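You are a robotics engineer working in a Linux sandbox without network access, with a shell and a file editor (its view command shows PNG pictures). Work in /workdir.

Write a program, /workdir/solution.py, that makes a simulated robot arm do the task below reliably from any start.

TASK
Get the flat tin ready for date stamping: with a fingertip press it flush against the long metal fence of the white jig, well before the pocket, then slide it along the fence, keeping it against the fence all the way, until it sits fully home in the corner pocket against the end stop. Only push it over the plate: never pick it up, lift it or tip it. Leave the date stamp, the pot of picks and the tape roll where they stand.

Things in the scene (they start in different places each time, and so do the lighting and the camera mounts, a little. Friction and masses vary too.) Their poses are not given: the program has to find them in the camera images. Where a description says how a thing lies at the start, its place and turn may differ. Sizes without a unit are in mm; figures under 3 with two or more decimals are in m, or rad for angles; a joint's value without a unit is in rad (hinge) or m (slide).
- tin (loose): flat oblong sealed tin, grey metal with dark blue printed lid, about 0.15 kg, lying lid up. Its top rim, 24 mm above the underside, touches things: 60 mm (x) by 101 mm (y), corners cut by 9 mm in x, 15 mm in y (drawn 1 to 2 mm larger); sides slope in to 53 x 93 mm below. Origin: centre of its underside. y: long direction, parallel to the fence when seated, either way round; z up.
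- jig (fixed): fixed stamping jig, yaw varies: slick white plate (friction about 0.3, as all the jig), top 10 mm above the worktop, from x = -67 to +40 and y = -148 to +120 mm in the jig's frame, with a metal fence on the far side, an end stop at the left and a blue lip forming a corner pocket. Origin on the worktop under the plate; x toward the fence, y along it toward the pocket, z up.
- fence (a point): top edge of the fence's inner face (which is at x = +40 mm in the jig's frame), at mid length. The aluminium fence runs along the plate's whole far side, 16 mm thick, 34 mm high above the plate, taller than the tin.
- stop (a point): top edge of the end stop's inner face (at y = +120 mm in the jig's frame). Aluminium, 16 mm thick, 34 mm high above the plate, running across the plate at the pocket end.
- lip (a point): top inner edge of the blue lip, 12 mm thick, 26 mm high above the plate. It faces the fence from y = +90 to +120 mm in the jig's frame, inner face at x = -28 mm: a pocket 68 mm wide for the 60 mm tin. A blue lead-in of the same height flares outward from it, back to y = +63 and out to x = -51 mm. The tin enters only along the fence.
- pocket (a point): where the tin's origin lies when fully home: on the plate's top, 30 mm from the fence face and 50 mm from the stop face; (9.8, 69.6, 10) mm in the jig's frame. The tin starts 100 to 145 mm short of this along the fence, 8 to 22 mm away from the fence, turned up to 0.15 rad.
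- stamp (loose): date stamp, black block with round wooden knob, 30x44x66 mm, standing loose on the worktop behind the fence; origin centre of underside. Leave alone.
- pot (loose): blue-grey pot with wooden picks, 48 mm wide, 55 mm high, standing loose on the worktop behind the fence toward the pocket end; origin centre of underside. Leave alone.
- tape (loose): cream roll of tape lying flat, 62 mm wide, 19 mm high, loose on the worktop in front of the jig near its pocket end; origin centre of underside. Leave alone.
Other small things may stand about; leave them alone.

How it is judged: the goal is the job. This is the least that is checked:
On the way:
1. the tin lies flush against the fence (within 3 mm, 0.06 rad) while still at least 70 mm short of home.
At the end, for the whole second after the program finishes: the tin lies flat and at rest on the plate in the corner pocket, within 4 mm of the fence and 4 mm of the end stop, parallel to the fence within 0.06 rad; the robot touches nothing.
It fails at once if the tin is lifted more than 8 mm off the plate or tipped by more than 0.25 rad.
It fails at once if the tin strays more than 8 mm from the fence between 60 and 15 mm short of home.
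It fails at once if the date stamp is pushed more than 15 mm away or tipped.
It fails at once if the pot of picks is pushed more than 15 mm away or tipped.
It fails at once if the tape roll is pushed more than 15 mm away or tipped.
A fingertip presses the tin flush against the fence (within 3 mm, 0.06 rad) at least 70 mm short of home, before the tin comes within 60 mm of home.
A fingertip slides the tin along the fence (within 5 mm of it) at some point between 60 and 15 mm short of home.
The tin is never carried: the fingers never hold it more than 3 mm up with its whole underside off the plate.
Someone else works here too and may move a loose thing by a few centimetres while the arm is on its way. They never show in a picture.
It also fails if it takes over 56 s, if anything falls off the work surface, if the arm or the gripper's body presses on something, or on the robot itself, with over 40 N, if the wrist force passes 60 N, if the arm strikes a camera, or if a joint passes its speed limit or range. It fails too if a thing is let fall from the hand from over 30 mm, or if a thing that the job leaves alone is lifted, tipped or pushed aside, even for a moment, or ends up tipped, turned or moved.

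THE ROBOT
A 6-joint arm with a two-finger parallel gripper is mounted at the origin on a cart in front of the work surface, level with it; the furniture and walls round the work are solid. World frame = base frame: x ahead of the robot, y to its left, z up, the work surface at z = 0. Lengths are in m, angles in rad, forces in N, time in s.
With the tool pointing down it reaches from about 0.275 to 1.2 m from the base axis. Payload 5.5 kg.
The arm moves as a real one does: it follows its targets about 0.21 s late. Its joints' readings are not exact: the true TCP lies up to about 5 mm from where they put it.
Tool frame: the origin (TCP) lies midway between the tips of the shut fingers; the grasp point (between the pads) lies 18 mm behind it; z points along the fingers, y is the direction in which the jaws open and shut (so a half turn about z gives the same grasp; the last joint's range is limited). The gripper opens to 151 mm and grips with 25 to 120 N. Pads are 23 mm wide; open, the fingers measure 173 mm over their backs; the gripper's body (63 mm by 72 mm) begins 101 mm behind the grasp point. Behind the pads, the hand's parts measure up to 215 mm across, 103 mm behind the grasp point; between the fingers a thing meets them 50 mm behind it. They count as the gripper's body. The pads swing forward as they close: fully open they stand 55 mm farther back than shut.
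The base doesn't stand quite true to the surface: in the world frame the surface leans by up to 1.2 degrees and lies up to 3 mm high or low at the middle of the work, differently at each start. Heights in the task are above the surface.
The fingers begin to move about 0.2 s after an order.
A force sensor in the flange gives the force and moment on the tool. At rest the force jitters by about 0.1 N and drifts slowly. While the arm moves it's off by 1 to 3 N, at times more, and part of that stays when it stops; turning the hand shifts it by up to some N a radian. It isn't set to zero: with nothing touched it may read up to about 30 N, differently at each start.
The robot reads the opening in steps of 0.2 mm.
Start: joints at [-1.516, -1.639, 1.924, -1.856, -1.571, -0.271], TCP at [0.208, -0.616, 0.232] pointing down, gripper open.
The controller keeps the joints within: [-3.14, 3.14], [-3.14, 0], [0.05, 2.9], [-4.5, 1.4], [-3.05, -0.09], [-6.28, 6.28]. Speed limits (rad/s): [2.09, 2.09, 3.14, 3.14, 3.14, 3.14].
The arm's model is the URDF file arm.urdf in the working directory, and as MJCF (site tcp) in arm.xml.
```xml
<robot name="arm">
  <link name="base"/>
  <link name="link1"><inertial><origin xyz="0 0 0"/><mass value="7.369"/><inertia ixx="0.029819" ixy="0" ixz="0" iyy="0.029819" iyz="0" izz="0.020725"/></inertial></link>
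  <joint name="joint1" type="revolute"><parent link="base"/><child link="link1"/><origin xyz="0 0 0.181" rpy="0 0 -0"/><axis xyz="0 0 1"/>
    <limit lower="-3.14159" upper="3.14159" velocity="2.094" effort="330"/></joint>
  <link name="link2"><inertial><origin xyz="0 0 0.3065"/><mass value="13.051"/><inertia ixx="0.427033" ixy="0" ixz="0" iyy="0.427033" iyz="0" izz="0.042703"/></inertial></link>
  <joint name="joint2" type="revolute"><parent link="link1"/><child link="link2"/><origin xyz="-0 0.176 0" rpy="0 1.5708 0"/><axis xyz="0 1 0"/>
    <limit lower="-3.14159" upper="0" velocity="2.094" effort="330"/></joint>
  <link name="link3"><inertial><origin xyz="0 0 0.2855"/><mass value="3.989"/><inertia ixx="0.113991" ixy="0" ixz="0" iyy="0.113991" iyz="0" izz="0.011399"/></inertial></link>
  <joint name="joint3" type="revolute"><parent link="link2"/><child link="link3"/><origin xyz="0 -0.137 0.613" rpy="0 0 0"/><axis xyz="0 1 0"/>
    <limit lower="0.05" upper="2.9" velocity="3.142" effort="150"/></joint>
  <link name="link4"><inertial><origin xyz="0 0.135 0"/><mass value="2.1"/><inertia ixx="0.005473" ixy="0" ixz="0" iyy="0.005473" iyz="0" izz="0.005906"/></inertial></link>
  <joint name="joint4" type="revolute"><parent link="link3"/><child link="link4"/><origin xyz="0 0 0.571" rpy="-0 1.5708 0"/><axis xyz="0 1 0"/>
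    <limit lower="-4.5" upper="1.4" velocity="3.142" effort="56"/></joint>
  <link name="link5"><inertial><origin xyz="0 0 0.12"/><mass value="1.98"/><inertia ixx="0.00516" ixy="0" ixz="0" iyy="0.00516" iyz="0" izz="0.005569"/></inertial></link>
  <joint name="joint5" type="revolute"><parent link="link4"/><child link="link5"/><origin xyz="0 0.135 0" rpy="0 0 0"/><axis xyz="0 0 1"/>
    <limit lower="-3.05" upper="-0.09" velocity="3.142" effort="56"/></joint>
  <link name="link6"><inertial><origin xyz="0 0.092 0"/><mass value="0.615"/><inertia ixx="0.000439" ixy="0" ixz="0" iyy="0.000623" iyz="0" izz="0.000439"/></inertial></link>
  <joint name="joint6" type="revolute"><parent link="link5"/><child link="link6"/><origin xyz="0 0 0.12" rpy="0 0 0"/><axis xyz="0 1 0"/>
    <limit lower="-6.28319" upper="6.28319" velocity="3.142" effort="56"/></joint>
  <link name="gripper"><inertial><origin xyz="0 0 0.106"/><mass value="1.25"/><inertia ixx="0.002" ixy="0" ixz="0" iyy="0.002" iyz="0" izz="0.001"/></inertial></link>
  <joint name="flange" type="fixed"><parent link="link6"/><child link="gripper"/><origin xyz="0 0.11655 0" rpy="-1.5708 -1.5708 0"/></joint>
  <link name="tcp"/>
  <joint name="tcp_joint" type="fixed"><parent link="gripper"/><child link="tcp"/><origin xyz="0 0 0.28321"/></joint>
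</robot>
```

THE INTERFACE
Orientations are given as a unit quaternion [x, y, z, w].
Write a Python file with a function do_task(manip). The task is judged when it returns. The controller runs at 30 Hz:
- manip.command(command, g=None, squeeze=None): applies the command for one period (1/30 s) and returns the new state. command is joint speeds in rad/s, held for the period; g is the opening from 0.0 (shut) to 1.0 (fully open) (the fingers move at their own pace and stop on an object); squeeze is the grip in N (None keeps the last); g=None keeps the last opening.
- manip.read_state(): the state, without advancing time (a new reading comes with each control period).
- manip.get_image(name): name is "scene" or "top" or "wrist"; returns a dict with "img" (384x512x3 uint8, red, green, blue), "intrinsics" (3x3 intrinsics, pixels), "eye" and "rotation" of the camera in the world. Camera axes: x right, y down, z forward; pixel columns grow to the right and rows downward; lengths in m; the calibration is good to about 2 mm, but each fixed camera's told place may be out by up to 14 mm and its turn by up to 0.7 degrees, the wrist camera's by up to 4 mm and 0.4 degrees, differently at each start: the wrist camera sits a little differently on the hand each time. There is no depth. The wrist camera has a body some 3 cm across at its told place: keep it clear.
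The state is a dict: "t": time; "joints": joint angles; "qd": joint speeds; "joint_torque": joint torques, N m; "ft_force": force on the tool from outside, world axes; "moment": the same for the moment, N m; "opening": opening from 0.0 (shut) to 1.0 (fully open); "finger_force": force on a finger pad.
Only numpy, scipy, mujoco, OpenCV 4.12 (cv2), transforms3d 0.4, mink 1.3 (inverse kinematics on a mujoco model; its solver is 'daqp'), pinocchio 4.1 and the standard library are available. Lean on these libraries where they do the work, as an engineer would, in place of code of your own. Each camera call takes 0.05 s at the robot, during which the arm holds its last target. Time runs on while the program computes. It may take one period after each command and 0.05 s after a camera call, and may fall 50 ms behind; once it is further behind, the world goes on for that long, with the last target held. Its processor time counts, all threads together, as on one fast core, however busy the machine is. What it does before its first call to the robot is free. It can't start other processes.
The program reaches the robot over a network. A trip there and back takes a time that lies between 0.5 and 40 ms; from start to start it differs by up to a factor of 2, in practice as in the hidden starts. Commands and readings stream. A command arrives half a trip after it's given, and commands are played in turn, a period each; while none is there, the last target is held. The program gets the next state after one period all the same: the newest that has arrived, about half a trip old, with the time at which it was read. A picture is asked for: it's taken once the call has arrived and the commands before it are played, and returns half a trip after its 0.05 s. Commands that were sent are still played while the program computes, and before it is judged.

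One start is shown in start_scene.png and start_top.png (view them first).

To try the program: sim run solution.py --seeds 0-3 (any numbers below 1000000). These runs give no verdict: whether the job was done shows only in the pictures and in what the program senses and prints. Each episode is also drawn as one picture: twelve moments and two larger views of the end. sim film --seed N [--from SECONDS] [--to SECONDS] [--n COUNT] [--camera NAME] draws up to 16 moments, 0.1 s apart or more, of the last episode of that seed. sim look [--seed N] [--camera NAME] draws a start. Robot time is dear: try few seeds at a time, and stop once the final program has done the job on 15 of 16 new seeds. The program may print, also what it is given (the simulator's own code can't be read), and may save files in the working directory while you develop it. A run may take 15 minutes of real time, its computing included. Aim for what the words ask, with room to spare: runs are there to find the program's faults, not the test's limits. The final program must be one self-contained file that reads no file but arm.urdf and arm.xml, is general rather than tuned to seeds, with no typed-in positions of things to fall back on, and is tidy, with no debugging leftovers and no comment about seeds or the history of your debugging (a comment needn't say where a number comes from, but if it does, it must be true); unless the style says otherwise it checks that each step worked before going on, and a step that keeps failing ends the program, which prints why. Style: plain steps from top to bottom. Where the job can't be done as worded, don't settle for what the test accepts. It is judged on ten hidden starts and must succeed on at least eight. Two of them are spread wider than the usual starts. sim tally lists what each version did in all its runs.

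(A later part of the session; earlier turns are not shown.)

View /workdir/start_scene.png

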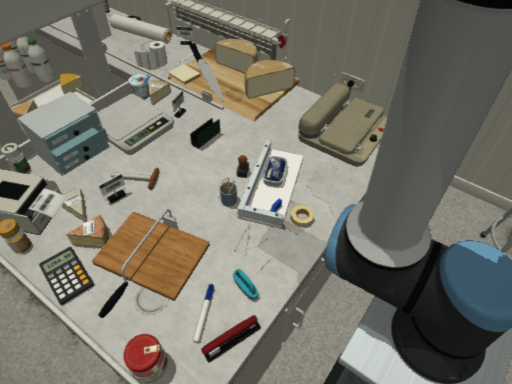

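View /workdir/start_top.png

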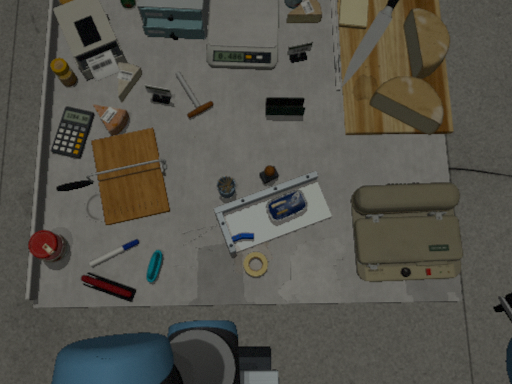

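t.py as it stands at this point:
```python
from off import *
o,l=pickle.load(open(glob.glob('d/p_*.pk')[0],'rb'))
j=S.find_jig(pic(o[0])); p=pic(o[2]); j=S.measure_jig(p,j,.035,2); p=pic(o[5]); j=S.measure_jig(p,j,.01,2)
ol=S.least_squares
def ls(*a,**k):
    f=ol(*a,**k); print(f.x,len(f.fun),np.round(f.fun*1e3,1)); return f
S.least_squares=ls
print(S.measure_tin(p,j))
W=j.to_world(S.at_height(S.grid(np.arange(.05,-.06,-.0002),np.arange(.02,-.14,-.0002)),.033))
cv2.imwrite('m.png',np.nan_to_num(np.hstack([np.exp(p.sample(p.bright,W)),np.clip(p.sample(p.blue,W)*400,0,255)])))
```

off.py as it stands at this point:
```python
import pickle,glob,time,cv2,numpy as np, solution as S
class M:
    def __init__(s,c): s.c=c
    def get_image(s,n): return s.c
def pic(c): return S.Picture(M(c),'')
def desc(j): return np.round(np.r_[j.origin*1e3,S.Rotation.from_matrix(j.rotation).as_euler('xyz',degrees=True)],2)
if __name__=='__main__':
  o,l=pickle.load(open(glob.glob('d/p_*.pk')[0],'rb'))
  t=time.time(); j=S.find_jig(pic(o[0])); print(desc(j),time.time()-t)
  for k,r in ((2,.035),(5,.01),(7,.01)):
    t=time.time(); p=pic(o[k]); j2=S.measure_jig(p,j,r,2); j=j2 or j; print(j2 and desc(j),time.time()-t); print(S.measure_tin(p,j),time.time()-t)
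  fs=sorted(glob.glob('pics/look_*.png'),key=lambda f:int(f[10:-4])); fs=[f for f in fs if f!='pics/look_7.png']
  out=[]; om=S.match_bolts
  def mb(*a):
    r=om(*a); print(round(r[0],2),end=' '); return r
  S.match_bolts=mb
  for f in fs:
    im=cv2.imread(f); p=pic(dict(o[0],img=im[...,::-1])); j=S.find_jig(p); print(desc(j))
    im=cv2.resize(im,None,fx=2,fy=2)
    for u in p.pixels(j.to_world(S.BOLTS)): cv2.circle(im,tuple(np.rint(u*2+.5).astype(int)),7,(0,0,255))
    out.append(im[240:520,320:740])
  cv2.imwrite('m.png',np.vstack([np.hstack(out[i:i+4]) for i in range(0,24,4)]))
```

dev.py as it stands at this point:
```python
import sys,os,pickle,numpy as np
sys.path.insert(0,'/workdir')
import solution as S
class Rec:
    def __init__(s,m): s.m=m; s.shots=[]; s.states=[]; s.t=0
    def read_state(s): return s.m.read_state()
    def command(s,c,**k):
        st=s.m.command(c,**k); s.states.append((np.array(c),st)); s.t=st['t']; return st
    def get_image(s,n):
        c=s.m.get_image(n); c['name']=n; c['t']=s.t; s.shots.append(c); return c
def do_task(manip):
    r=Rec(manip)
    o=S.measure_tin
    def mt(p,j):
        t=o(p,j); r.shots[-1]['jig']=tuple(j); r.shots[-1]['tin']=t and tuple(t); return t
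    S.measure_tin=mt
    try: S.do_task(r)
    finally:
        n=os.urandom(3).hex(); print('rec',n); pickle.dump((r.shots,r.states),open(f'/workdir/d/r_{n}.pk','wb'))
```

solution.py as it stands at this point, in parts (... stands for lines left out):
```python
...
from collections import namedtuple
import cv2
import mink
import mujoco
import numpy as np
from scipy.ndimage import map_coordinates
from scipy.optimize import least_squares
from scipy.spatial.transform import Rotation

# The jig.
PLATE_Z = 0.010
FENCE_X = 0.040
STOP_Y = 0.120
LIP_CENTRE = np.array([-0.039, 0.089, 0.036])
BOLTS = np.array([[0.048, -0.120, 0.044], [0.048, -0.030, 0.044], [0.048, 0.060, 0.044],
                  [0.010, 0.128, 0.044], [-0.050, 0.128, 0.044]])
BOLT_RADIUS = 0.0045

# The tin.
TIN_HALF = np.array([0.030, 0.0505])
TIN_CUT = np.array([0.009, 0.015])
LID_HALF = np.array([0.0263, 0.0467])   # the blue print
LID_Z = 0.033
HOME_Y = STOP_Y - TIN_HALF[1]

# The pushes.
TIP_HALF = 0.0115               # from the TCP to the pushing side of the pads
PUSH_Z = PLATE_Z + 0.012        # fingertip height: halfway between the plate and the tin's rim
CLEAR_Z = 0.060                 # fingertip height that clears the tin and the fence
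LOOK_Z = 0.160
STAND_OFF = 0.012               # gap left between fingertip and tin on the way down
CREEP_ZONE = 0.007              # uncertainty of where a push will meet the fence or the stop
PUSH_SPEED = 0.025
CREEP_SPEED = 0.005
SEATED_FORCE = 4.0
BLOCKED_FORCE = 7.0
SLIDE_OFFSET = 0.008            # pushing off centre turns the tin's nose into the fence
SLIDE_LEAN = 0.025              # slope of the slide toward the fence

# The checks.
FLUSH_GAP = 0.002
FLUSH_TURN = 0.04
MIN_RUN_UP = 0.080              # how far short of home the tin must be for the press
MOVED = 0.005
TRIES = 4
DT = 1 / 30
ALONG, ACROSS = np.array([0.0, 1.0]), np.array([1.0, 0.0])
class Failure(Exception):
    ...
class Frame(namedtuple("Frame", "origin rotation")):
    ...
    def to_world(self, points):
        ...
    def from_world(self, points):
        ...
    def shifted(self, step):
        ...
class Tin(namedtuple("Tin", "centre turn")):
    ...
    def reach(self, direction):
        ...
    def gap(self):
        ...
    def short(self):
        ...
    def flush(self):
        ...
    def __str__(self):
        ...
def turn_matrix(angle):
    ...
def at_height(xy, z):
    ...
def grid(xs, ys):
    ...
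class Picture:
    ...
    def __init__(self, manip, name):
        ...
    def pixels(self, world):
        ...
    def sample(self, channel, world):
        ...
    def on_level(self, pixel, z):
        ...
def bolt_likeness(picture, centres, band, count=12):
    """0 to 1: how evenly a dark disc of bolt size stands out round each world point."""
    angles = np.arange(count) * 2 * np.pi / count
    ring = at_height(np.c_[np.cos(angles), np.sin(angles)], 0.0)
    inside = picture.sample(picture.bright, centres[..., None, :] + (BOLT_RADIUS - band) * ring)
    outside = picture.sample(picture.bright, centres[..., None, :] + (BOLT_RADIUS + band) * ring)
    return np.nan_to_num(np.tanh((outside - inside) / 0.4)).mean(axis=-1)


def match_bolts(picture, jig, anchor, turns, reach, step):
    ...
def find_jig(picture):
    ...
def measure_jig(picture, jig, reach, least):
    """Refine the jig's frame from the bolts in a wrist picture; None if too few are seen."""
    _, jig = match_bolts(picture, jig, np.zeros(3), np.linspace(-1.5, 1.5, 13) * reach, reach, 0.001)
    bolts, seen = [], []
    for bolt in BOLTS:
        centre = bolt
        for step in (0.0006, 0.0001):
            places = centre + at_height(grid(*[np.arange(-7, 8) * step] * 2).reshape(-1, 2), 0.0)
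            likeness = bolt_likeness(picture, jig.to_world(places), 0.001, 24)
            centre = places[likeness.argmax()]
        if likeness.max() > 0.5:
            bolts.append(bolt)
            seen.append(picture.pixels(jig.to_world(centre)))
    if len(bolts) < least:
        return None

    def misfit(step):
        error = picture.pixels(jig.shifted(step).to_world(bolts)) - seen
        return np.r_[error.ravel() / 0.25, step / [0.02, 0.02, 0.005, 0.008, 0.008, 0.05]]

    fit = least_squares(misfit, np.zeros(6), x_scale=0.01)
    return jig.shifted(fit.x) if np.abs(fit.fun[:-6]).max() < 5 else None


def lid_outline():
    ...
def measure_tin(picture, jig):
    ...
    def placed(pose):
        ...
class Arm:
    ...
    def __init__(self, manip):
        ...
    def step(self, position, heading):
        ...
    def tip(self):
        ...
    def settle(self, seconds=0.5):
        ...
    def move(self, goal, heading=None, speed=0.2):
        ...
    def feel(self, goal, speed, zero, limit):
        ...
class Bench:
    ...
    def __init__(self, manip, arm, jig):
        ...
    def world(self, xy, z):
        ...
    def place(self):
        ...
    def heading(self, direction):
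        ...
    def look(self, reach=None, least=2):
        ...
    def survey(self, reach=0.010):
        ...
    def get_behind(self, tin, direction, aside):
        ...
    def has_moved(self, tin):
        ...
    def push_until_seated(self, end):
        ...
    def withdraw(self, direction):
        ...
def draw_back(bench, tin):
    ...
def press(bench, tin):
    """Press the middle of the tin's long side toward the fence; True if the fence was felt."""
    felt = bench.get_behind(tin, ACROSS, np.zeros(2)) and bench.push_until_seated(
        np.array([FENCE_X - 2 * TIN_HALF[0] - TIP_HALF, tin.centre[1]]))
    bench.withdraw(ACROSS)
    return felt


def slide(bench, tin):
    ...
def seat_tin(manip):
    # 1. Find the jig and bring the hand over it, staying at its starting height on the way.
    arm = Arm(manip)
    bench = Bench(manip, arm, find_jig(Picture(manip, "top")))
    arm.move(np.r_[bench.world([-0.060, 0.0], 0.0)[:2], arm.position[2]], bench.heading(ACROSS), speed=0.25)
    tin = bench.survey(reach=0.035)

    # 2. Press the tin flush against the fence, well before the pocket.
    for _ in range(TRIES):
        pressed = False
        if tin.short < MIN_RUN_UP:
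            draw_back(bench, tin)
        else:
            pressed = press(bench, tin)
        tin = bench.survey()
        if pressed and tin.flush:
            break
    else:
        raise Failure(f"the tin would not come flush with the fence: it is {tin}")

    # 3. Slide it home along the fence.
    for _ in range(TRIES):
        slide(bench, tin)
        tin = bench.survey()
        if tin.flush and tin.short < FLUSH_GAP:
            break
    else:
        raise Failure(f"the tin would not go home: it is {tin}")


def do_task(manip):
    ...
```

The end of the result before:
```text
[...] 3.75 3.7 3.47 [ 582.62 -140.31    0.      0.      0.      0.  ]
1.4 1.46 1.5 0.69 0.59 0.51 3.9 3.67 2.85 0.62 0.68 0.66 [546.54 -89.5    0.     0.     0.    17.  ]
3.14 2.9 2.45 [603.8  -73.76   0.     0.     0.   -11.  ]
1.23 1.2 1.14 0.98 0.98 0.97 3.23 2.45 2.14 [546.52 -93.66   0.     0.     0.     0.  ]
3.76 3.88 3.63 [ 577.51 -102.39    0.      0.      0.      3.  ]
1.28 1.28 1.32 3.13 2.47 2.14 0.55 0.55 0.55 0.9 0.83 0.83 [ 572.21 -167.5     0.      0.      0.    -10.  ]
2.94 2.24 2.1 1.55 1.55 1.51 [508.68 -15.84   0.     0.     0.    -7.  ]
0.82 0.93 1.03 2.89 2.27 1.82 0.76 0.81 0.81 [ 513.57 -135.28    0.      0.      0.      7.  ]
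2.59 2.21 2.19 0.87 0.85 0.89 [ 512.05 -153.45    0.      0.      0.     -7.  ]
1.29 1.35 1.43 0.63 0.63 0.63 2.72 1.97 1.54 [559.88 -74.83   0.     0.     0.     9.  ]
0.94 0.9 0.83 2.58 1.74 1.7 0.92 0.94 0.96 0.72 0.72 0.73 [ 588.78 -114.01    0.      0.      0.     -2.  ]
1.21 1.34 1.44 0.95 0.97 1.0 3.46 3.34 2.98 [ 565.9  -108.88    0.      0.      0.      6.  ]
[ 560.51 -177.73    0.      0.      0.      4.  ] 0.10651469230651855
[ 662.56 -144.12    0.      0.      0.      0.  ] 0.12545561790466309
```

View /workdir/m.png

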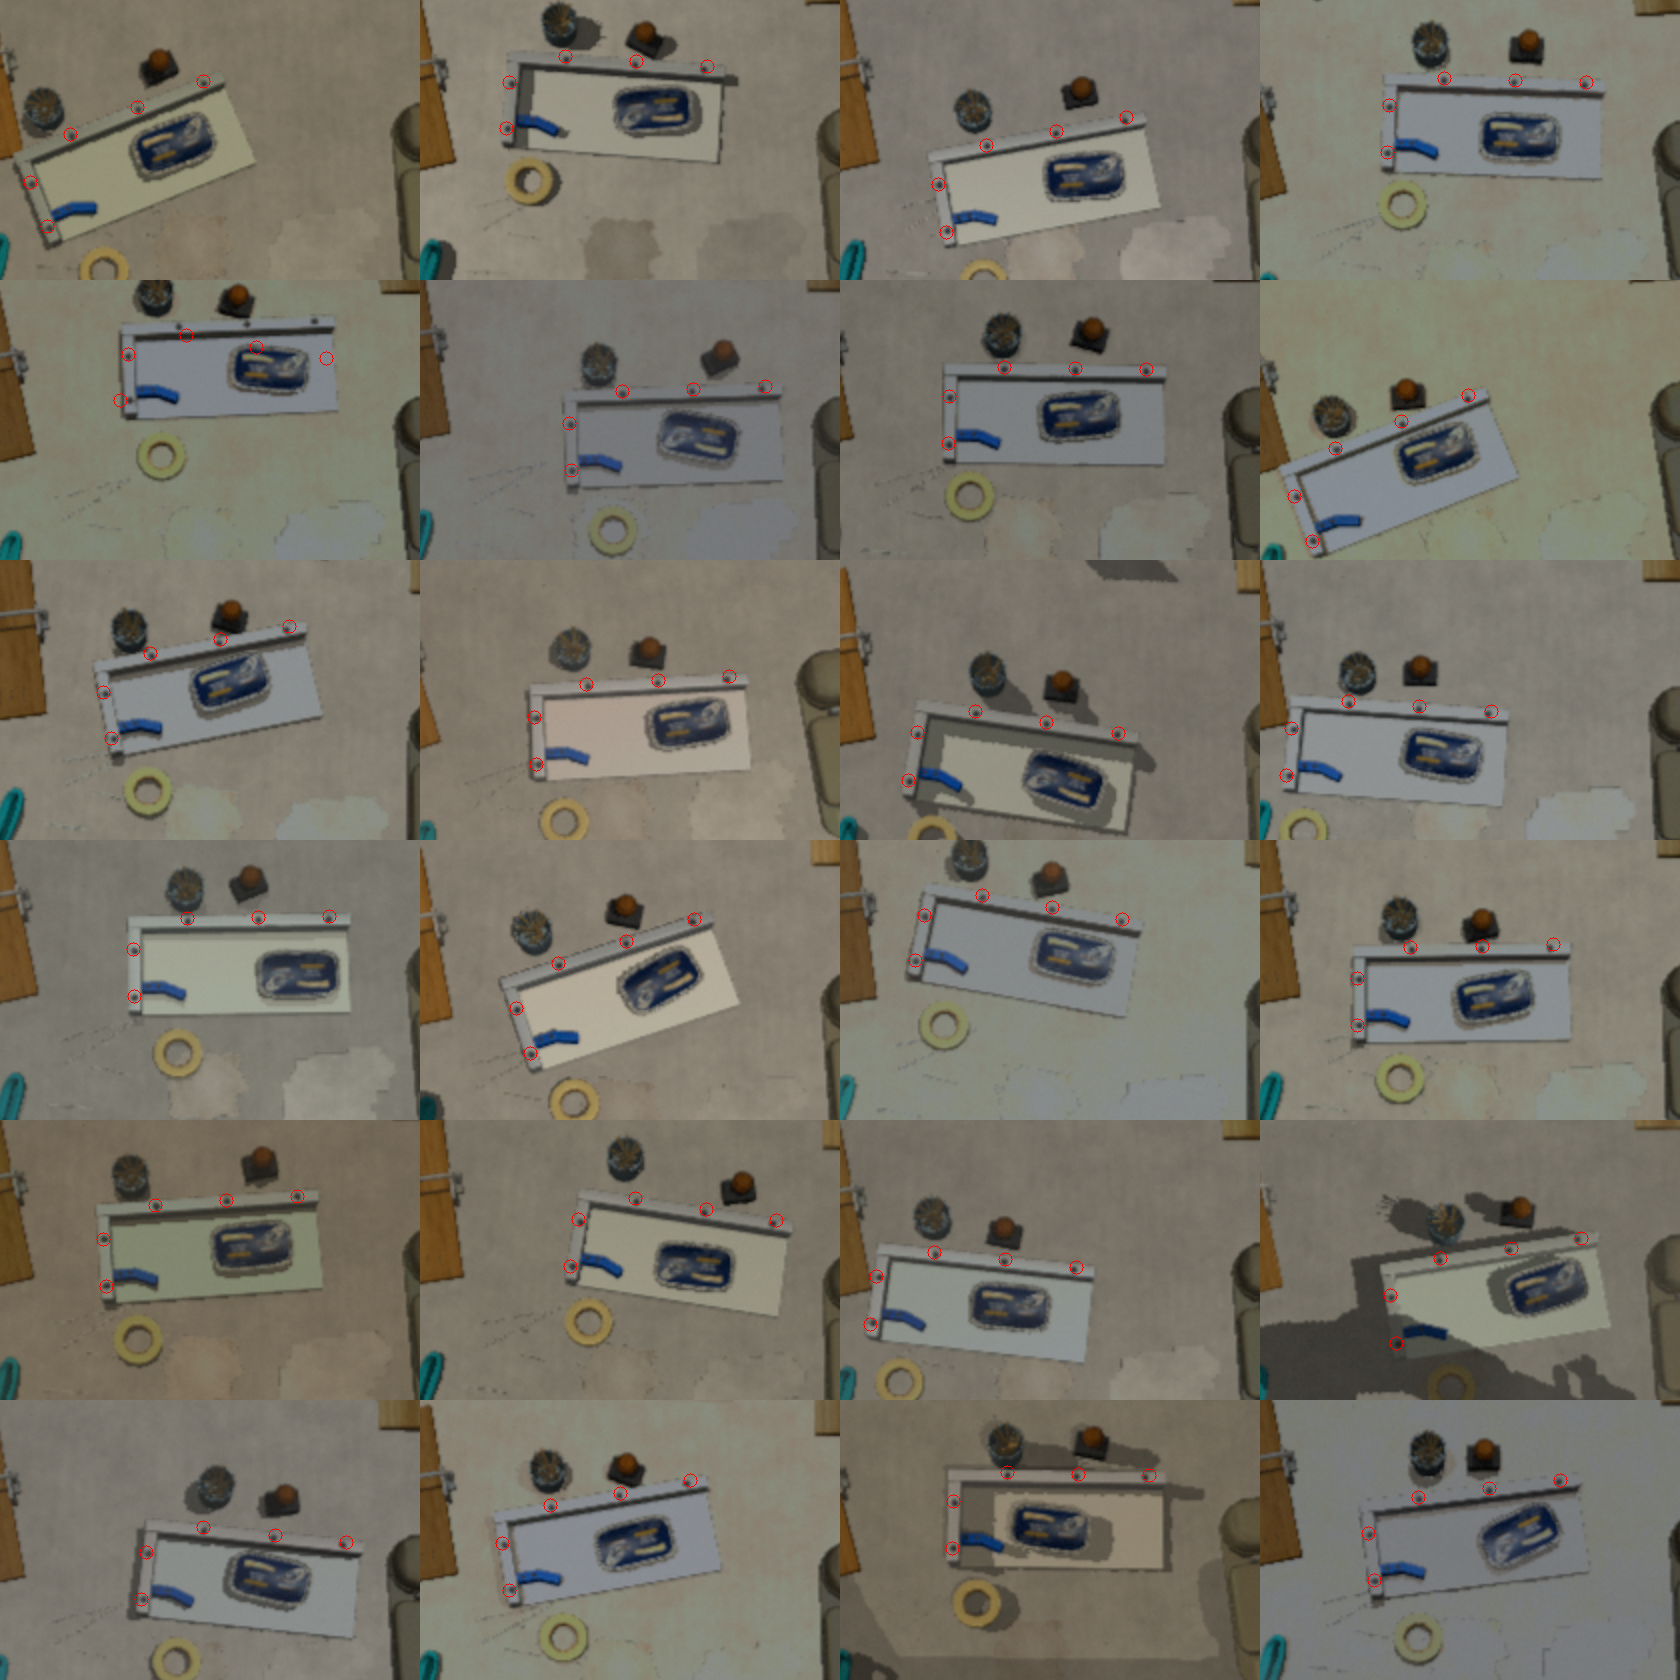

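```bash
cd /workdir; python - <<'E'
s=open('solution.py').read()
s=s.replace("""    return np.nan_to_num(np.tanh((outside - inside) / 0.4)).mean(axis=-1)""","""    contrast = np.sort(np.nan_to_num(np.tanh((outside - inside) / 0.4)), axis=-1)
    return (contrast.mean(axis=-1) + contrast[..., :count // 3].mean(axis=-1)) / 2     # a dark line scores low""")
s=s.replace("[0.0263, 0.0467]","[0.0259, 0.0467]").replace("ord=5.5","ord=4.7").replace("** 4.5","** 3.7").replace("likeness.max() > 0.5","likeness.max() > 0.4")
open('solution.py','w').write(s)
E
python t.py 2>&1 | tail -8; python off.py; sim run dev.py --seeds 1
```

```text
[-7.68231358e-03 -5.68021089e-02 -2.58837798e-02 -5.17854795e-05] 96 [-0.2  0.2 -0.   0.4  0.2 -0.2  0.2  0.4 -0.2  0.2  0.2  0.2  0.2 -0.
 -0.  -0.  -0.2  0.   0.   0.   0.  -0.2 -0.2  0.  -0.  -0.  -0.   0.2
 -0.4 -0.4 -0.4 -0.4 -0.2 -0.2  0.2  0.4  0.2 -0.4  0.   0.2  0.2  0.
  0.   0.2  0.   0.   0.4  0.   0.2  0.  -0.  -0.2  0.2 -0.  -0.2 -0.
  0.2  0.2 -0.4 -0.  -0.  -0.   0.2 -0.2 -0.2  0.2 -0.2  0.  -0.2  0.
  0.   0.2 -0.2 -0.   0.2 -0.  -0.2 -0.  -0.  -0.  -0.2  0.  -0.4 -0.6
 -0.6 -0.4  0.   0.   0.   0.4  0.   0.   0.2  0.2  0.2 -0. ]
16.8 mm from the fence, 126.3 mm short of home, turned -0.026 rad
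[538.67  -5.81   0.     0.     0.    21.  ] 0.3550128936767578
[ 5.4762e+02 -2.2190e+01  3.3000e+00  2.7000e-01  4.0000e-01  2.1180e+01] 0.14420390129089355
16.8 mm from the fence, 126.2 mm short of home, turned -0.027 rad 0.19985604286193848
[ 5.4774e+02 -2.2220e+01  2.7700e+00  3.7000e-01  7.4000e-01  2.1200e+01] 0.043436288833618164
16.8 mm from the fence, 126.3 mm short of home, turned -0.026 rad 0.09952926635742188
[ 5.4605e+02 -2.7380e+01  3.0900e+00  3.7000e-01  7.4000e-01  2.1230e+01] 0.03881669044494629
16.7 mm from the fence, 125.9 mm short of home, turned -0.026 rad 0.0951242446899414
0.91 0.95 0.91 0.47 0.36 0.23 3.16 3.13 2.71 1.31 1.36 1.34 [538.67  -5.81   0.     0.     0.    21.  ]
0.58 0.57 0.58 1.48 1.48 1.45 2.87 2.15 1.6 0.53 0.54 0.56 [607.52 -83.83   0.     0.     0.    -5.  ]
0.6 0.68 0.62 0.47 0.51 0.51 0.2 0.23 0.27 3.25 2.56 1.85 0.37 0.37 0.37 [509.8  -94.51   0.     0.     0.    10.  ]
0.76 0.74 0.74 3.52 3.27 2.67 0.28 0.29 0.29 [ 580.74 -133.75    0.      0.      0.     -3.  ]
0.18 0.19 0.21 1.38 1.22 1.19 [ 603.05 -130.06    0.      0.      0.    -11.  ]
2.81 2.09 1.42 [ 540.8 -159.5    0.     0.     0.     1. ]
0.79 0.88 0.99 0.36 0.32 0.37 3.58 3.5 3.02 [ 570.02 -109.69    0.      0.      0.     -2.  ]
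0.32 0.25 0.27 3.34 2.79 2.07 0.51 0.52 0.49 [495.65 -11.21   0.     0.     0.    21.  ]
0.87 0.84 0.77 0.69 0.78 0.85 1.92 1.64 1.62 [ 575.91 -101.76    0.      0.      0.     11.  ]
2.3 1.61 1.62 [ 526.57 -116.85    0.      0.      0.      2.  ]
0.77 0.81 0.85 3.32 3.17 2.93 0.54 0.52 0.48 0.73 0.82 0.78 [480.99 -64.79   0.     0.     0.   -10.  ]
0.83 0.78 0.72 2.76 1.94 1.95 0.19 0.19 0.5 0.86 0.67 0.67 [499.01 -10.05   0.     0.     0.    -5.  ]
3.48 3.35 3.16 [ 582.62 -140.31    0.      0.      0.      0.  ]
0.92 1.01 1.04 0.48 0.36 0.29 3.59 3.27 2.27 0.37 0.38 0.37 [546.54 -89.5    0.     0.     0.    17.  ]
2.8 2.51 1.98 [603.8  -73.76   0.     0.     0.   -11.  ]
0.82 0.77 0.71 0.45 0.45 0.45 2.72 1.83 1.52 [546.52 -93.66   0.     0.     0.     0.  ]
3.37 3.66 3.28 [ 577.51 -102.39    0.      0.      0.      3.  ]
0.98 0.96 0.96 2.76 2.02 1.69 0.35 0.35 0.36 0.6 0.55 0.61 [ 572.21 -167.5     0.      0.      0.    -10.  ]
2.53 1.72 1.43 1.19 1.18 1.16 [508.68 -15.84   0.     0.     0.    -7.  ]
0.55 0.64 0.71 2.38 1.68 1.07 0.35 0.38 0.37 [ 513.57 -135.28    0.      0.      0.      7.  ]
2.1 1.6 1.53 0.57 0.57 0.62 [ 512.05 -154.95    0.      0.      0.     -7.  ]
1.0 1.07 1.19 0.46 0.45 0.48 2.23 1.44 1.0 [559.88 -74.83   0.     0.     0.     9.  ]
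0.55 0.55 0.41 1.88 1.14 1.18 0.68 0.58 0.62 0.47 0.49 0.49 [ 588.78 -114.01    0.      0.      0.     -2.  ]
0.91 1.07 1.17 0.48 0.45 0.52 3.18 3.05 2.66 [ 567.4  -108.88    0.      0.      0.      6.  ]
seed 1: ran (30.82 s, 0.13 s of it while the program computed)
  peaks (forces smoothed over 0.04 s; joint_speed as a share of its limit): {'wrist_N': 6.34, 'joint_speed': 0.47}
  printed:
     3.7 s: the tin is 16.9 mm from the fence, 125.8 mm short of home, turned -0.024 rad
       now 16.4 mm from the fence, 126.5 mm short of home, turned -0.025 rad
       now 16.1 mm from the fence, 126.5 mm short of home, turned -0.026 rad
       hit True [0.91701753 0.07115208]
    12.7 s: the tin is 0.2 mm from the fence, 125.0 mm short of home, turned 0.003 rad
       now 0.0 mm from the fence, 124.8 mm short of home, turned 0.001 rad
       now -0.1 mm from the fence, 124.7 mm short of home, turned 0.002 rad
       hit True [-0.00852155  1.72414634]
    29.4 s: the tin is -0.0 mm from the fence, 0.5 mm short of home, turned 0.009 rad
    Done: the tin is home in the pocket.
    rec e0a487
seed 1 drawn, picture: /workdir/pics/film_6_1.png
1 run
```

View /workdir/pics/film_6_1.png

```bash
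cd /workdir; cat > plot.py <<'E'
import sys
from off import *
import mujoco
m=mujoco.MjModel.from_xml_path('arm.xml'); d=mujoco.MjData(m)
rows=[]
for n in sys.argv[1:]:
    shots,states=pickle.load(open(f'd/r_{n}.pk','rb'))
    J=S.Frame(*shots[1]['jig']) if 'jig' in shots[1] else S.Frame(*[s for s in shots if 'jig' in s][0]['jig'])
    for s in shots:
        if 'jig' in s: print(round(s['t'],1),desc(S.Frame(*s['jig'])))
    T=np.array([s['t'] for c,s in states]); F=np.array([s['ft_force'] for c,s in states])@J.rotation; P=[]
    for c,s in states: d.qpos[:]=s['joints']; mujoco.mj_kinematics(m,d); P.append(J.from_world(d.site_xpos[0]))
    P=np.array(P); im=np.full((400,1800,3),255,'u1'); F-=F[np.searchsorted(T,6)]
    for k in range(-20,21,5): cv2.line(im,(0,200-k*10),(1800,200-k*10),(220,220,220))
    for k in range(0,56,2): cv2.putText(im,str(k),(int(k*1800/T[-1]),395),0,.4,(0,0,0))
    for i,c in enumerate([(0,0,255),(0,160,0),(255,0,0)]):
        cv2.polylines(im,[np.c_[T*1800/T[-1],200-F[:,i]*10].astype('i4')],False,c)
        cv2.polylines(im,[np.c_[T*1800/T[-1],200-P[:,i]*1000].astype('i4')],False,tuple(.5*x+110 for x in c),2)
    rows.append(im); w=[s['img'][...,::-1] for s in shots if s['name']=='wrist']
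    w=[cv2.resize(x,(450,338)) for x in w]; w+=[w[0]*0]*(-len(w)%4)
    rows+=[np.hstack(w[i:i+4]) for i in range(0,len(w),4)]
cv2.imwrite('m.png',np.vstack(rows))
E
python plot.py e0a487
```

View /workdir/m.png

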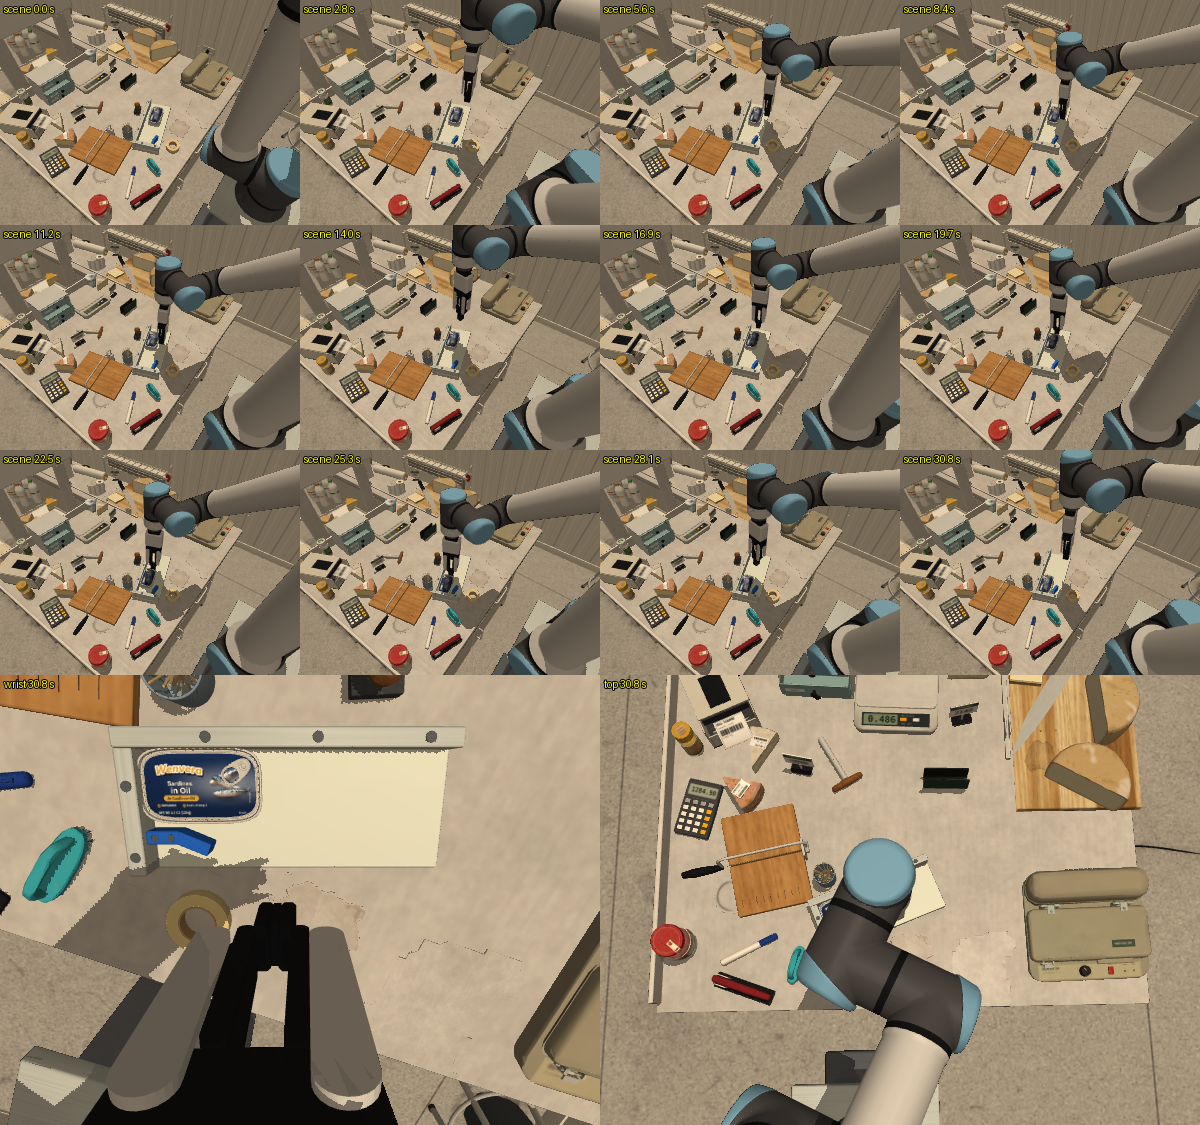

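```text
3.7 [ 5.4678e+02 -2.2690e+01  3.2400e+00  3.0000e-01  8.0000e-02  2.1190e+01]
4.9 [ 5.4678e+02 -2.2690e+01  3.2400e+00  3.0000e-01  8.0000e-02  2.1190e+01]
6.9 [ 5.4678e+02 -2.2690e+01  3.2400e+00  3.0000e-01  8.0000e-02  2.1190e+01]
12.7 [ 5.4666e+02 -2.2800e+01  3.3500e+00  1.9000e-01  2.4000e-01  2.1130e+01]
14.9 [ 5.4746e+02 -2.8020e+01  2.6600e+00  2.1000e-01  2.4000e-01  2.1180e+01]
16.0 [ 5.4746e+02 -2.8020e+01  2.6600e+00  2.1000e-01  2.4000e-01  2.1180e+01]
18.0 [ 5.4746e+02 -2.8020e+01  2.6600e+00  2.1000e-01  2.4000e-01  2.1180e+01]
29.4 [ 5.4665e+02 -2.2940e+01  3.4100e+00  2.1000e-01  3.7000e-01  2.1120e+01]
```

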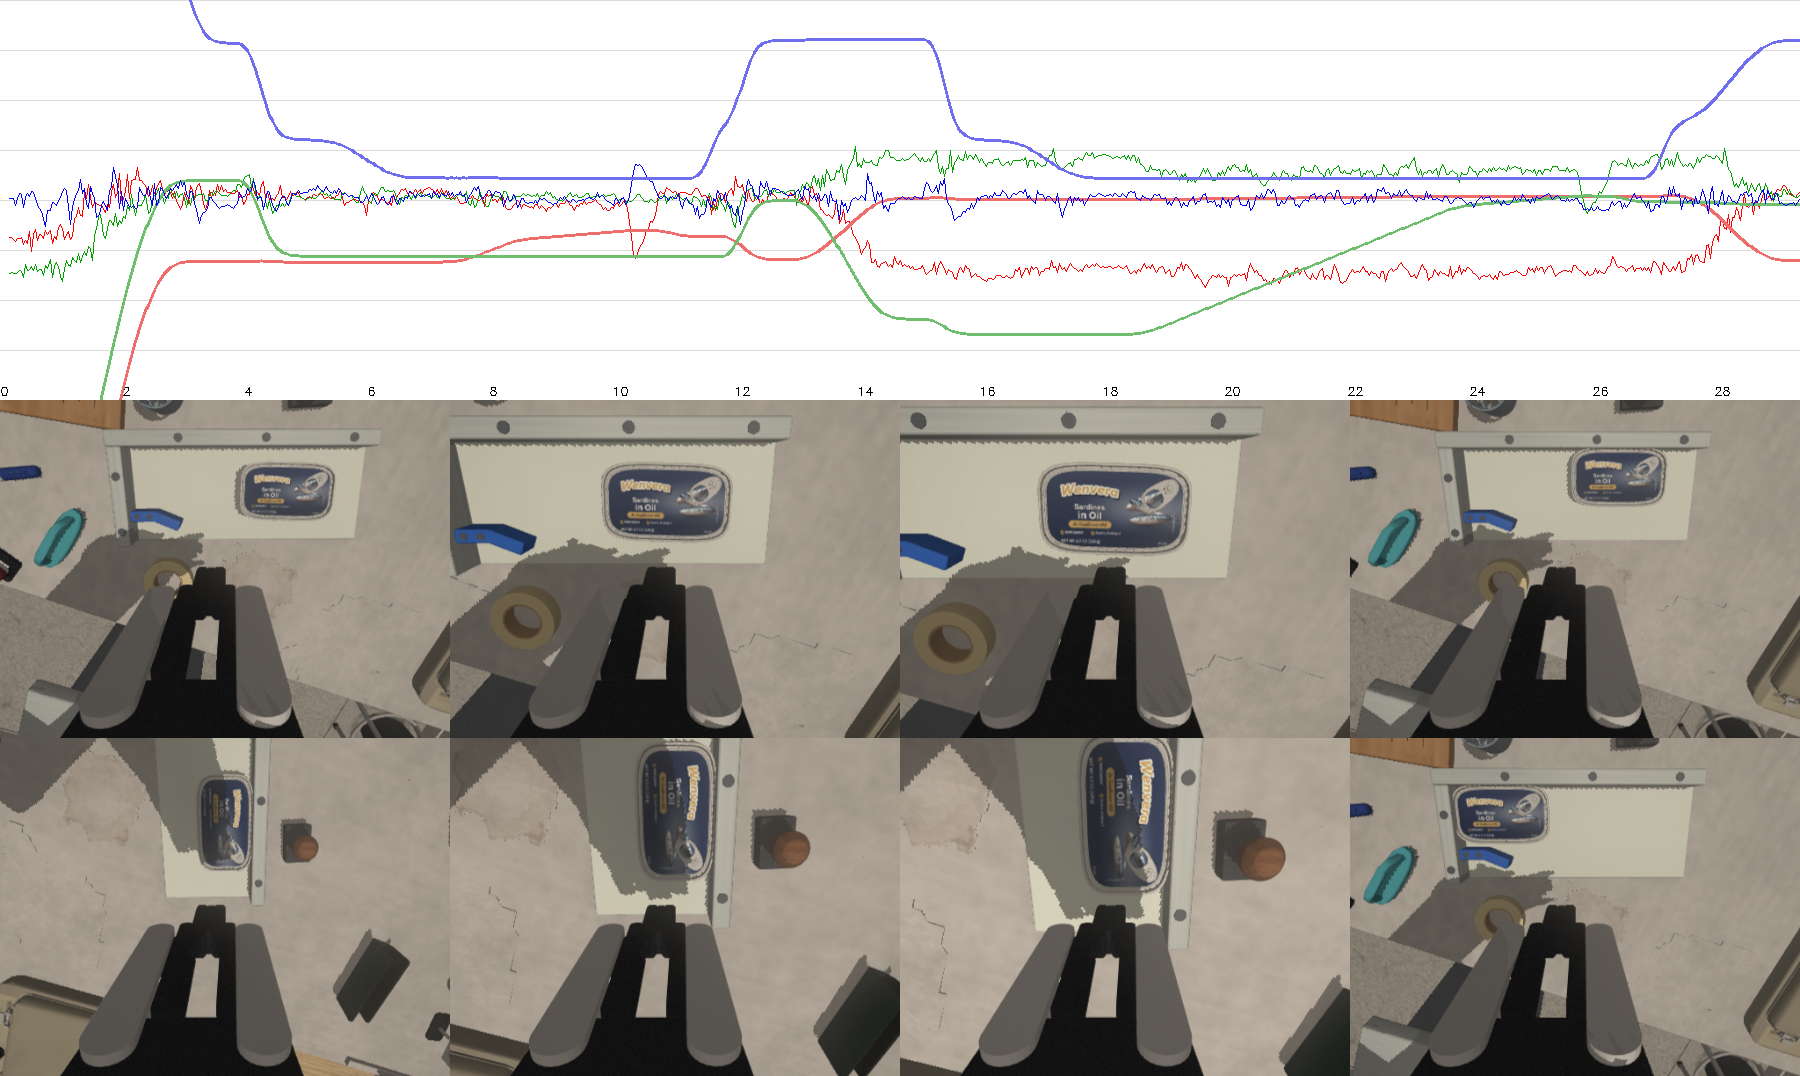

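```bash
cd /workdir; python - <<'E'
s=open('solution.py').read()
s=s.replace("SEATED_FORCE = 4.0","SEATED_FORCE = 6.0").replace("BLOCKED_FORCE = 7.0","BLOCKED_FORCE = 9.0")
s=s.replace("LIP_CENTRE = np","LEAD_IN_Y = 0.063\nLIP_CENTRE = np",1)
s=s.replace('''    felt = bench.get_behind(tin, ACROSS, np.zeros(2)) and bench.push_until_seated(
        np.array([FENCE_X - 2 * TIN_HALF[0] - TIP_HALF, tin.centre[1]]))
''','''    y = min(tin.centre[1], LEAD_IN_Y - TIP_HALF - STAND_OFF)     # or farther back, to miss the lead-in
    felt = (bench.get_behind(tin, ACROSS, (y - tin.centre[1]) * ALONG)
            and bench.push_until_seated(np.array([FENCE_X - 2 * TIN_HALF[0] - TIP_HALF, y])))
''')
s=s.replace('''    # 3. Slide it home along the fence.
    for _ in range(TRIES):
        slide(bench, tin)
''','''    # 3. Slide it home, pressing it back against the fence first if it has come away.
    for _ in range(TRIES):
        if tin.flush:
            slide(bench, tin)
        else:
            press(bench, tin)
''')
open('solution.py','w').write(s)
s=open('dev.py').read()
s=s.replace("    S.measure_tin=mt\n","""    S.measure_tin=mt
    om=S.match_bolts
    def mb(*a):
        x=om(*a)
        if r.t==0: print(round(x[0],2),end=' ')
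        return x
    S.match_bolts=mb
    if WATCH:
        op=S.Bench.push_until_seated; ostep=S.Arm.step; w={'b':None,'n':0}
        def ps(b,end):
            if end[0]>-.02: w['b']=b
            x=op(b,end); w['b']=None; return x
        def st(a,*k):
            ostep(a,*k); w['n']+=1
            if w['b'] and w['n']%24==0:
                c=r.get_image('wrist'); c['mid']=tuple(w['b'].jig)
        S.Bench.push_until_seated=ps; S.Arm.step=st
""").replace("class Rec","WATCH=True\nclass Rec")
open('dev.py','w').write(s)
E
cat > mid.py <<'E'
import sys
from off import *
for n in sys.argv[1:]:
    shots,states=pickle.load(open(f'd/r_{n}.pk','rb')); o=[]
    for s in shots:
        if 'mid' in s:
            p=pic(s); j=S.Frame(*s['mid']); t=S.measure_tin(p,j)
            o.append(t and f"{t.short*1e3:.0f}:{(.01-t.centre[0])*1e3:.1f}/{t.turn:.3f}")
    print(n,*o)
E
sim run dev.py --seeds 23,13,20,6 | tee out.txt; python mid.py $(awk '/rec /{print $2}' out.txt)
```

```text
seed 23: ran (37.61 s, 0.16 s of it while the program computed)
  peaks (forces smoothed over 0.04 s; joint_speed as a share of its limit): {'wrist_N': 6.6, 'joint_speed': 0.5}
  printed:
    0.66 0.63 0.57 2.55 2.95 2.95 0.72 0.74 0.75 0.55 0.53 0.51  3.5 s: the tin is 25.4 mm from the fence, 67.2 mm short of home, turned -0.112 rad
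       now 25.1 mm from the fence, 67.3 mm short of home, turned -0.115 rad
    11.7 s: the tin is 25.3 mm from the fence, 67.0 mm short of home, turned -0.108 rad
       now 25.2 mm from the fence, 67.1 mm short of home, turned -0.111 rad
    19.9 s: the tin is 25.2 mm from the fence, 67.0 mm short of home, turned -0.110 rad
       now 25.2 mm from the fence, 67.2 mm short of home, turned -0.112 rad
    28.1 s: the tin is 25.2 mm from the fence, 67.0 mm short of home, turned -0.110 rad
       now 25.2 mm from the fence, 67.4 mm short of home, turned -0.109 rad
    36.3 s: the tin is 25.2 mm from the fence, 67.0 mm short of home, turned -0.109 rad
    Stopped: the tin would not come flush with the fence: it is 25.2 mm from the fence, 67.0 mm short of home, turned -0.109 rad.
    rec 9dfadb
seed 13: ran (31.94 s, 0.14 s of it while the program computed)
  peaks (forces smoothed over 0.04 s; joint_speed as a share of its limit): {'wrist_N': 11.39, 'joint_speed': 0.49}
  printed:
    3.18 3.34 3.42  3.4 s: the tin is 29.3 mm from the fence, 150.0 mm short of home, turned 0.012 rad
       now 29.4 mm from the fence, 150.6 mm short of home, turned 0.008 rad
       now 29.4 mm from the fence, 150.4 mm short of home, turned 0.008 rad
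       hit True [-1.35754333  0.02962134]
    12.7 s: the tin is -0.3 mm from the fence, 150.3 mm short of home, turned 0.007 rad
       now 0.4 mm from the fence, 150.6 mm short of home, turned 0.001 rad
       now 0.4 mm from the fence, 150.7 mm short of home, turned 0.004 rad
       hit True [-0.07940346 -0.68213281]
    30.5 s: the tin is -0.1 mm from the fence, 0.5 mm short of home, turned 0.021 rad
    Done: the tin is home in the pocket.
    rec 9d9da0
seed 20: ran (31.57 s, 0.12 s of it while the program computed)
  peaks (forces smoothed over 0.04 s; joint_speed as a share of its limit): {'wrist_N': 11.77, 'joint_speed': 0.48}
  printed:
    0.51 0.5 0.45 2.83 3.21 3.11 0.34 0.32 0.38  3.1 s: the tin is 11.2 mm from the fence, 141.3 mm short of home, turned 0.150 rad
       now 10.6 mm from the fence, 141.8 mm short of home, turned 0.147 rad
       now 10.4 mm from the fence, 141.9 mm short of home, turned 0.146 rad
       hit True [-0.19460694  0.09889604]
    12.1 s: the tin is -0.0 mm from the fence, 145.6 mm short of home, turned 0.004 rad
       now -0.4 mm from the fence, 145.2 mm short of home, turned 0.000 rad
       now -0.5 mm from the fence, 144.9 mm short of home, turned -0.001 rad
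       hit True [-0.01606556  0.97728378]
    30.2 s: the tin is -0.1 mm from the fence, 0.5 mm short of home, turned 0.010 rad
    Done: the tin is home in the pocket.
    rec cbfd0d
seed 6: ran (29.25 s, 0.07 s of it while the program computed)
  peaks (forces smoothed over 0.04 s; joint_speed as a share of its limit): {'wrist_N': 10.39, 'joint_speed': 0.47}
  printed:
    2.95 3.13 3.13  3.1 s: the tin is 11.4 mm from the fence, 106.5 mm short of home, turned -0.223 rad
       now 10.9 mm from the fence, 107.0 mm short of home, turned -0.227 rad
       now 10.8 mm from the fence, 107.1 mm short of home, turned -0.226 rad
       hit True [-0.29470318 -0.00043558]
    12.1 s: the tin is -0.1 mm from the fence, 99.4 mm short of home, turned 0.007 rad
       now -0.2 mm from the fence, 99.3 mm short of home, turned 0.004 rad
       now -0.3 mm from the fence, 99.1 mm short of home, turned 0.004 rad
       hit True [-0.02969615  0.11977406]
    27.9 s: the tin is -0.0 mm from the fence, 0.1 mm short of home, turned 0.006 rad
    Done: the tin is home in the pocket.
    rec e41e68
seed 6 drawn, picture: /workdir/pics/film_10_6.png
seed 13 drawn, picture: /workdir/pics/film_10_13.png
seed 20 drawn, picture: /workdir/pics/film_10_20.png
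seed 23 drawn, picture: /workdir/pics/film_10_23.png
4 run
9dfadb
9d9da0 151:0.6/0.005 150:0.5/0.004 134:0.7/0.007 114:0.8/0.006 94:0.9/0.007 74:1.1/0.008 54:1.3/0.011 34:1.4/0.013 14:1.6/0.014 4:1.8/0.017 -0:1.8/0.018
cbfd0d 145:-0.5/-0.001 135:-0.4/0.003 115:-0.4/0.005 95:-0.4/0.004 75:-0.4/0.007 55:-0.4/0.006 35:-0.4/0.005 15:-0.4/0.005 5:-0.4/0.006 1:-0.5/0.006
e41e68 99:-0.2/0.005 89:-0.1/0.006 69:-0.1/0.007 49:-0.0/0.006 29:0.1/0.007 10:0.1/0.006 3:0.2/0.007 -1:0.2/0.007
```

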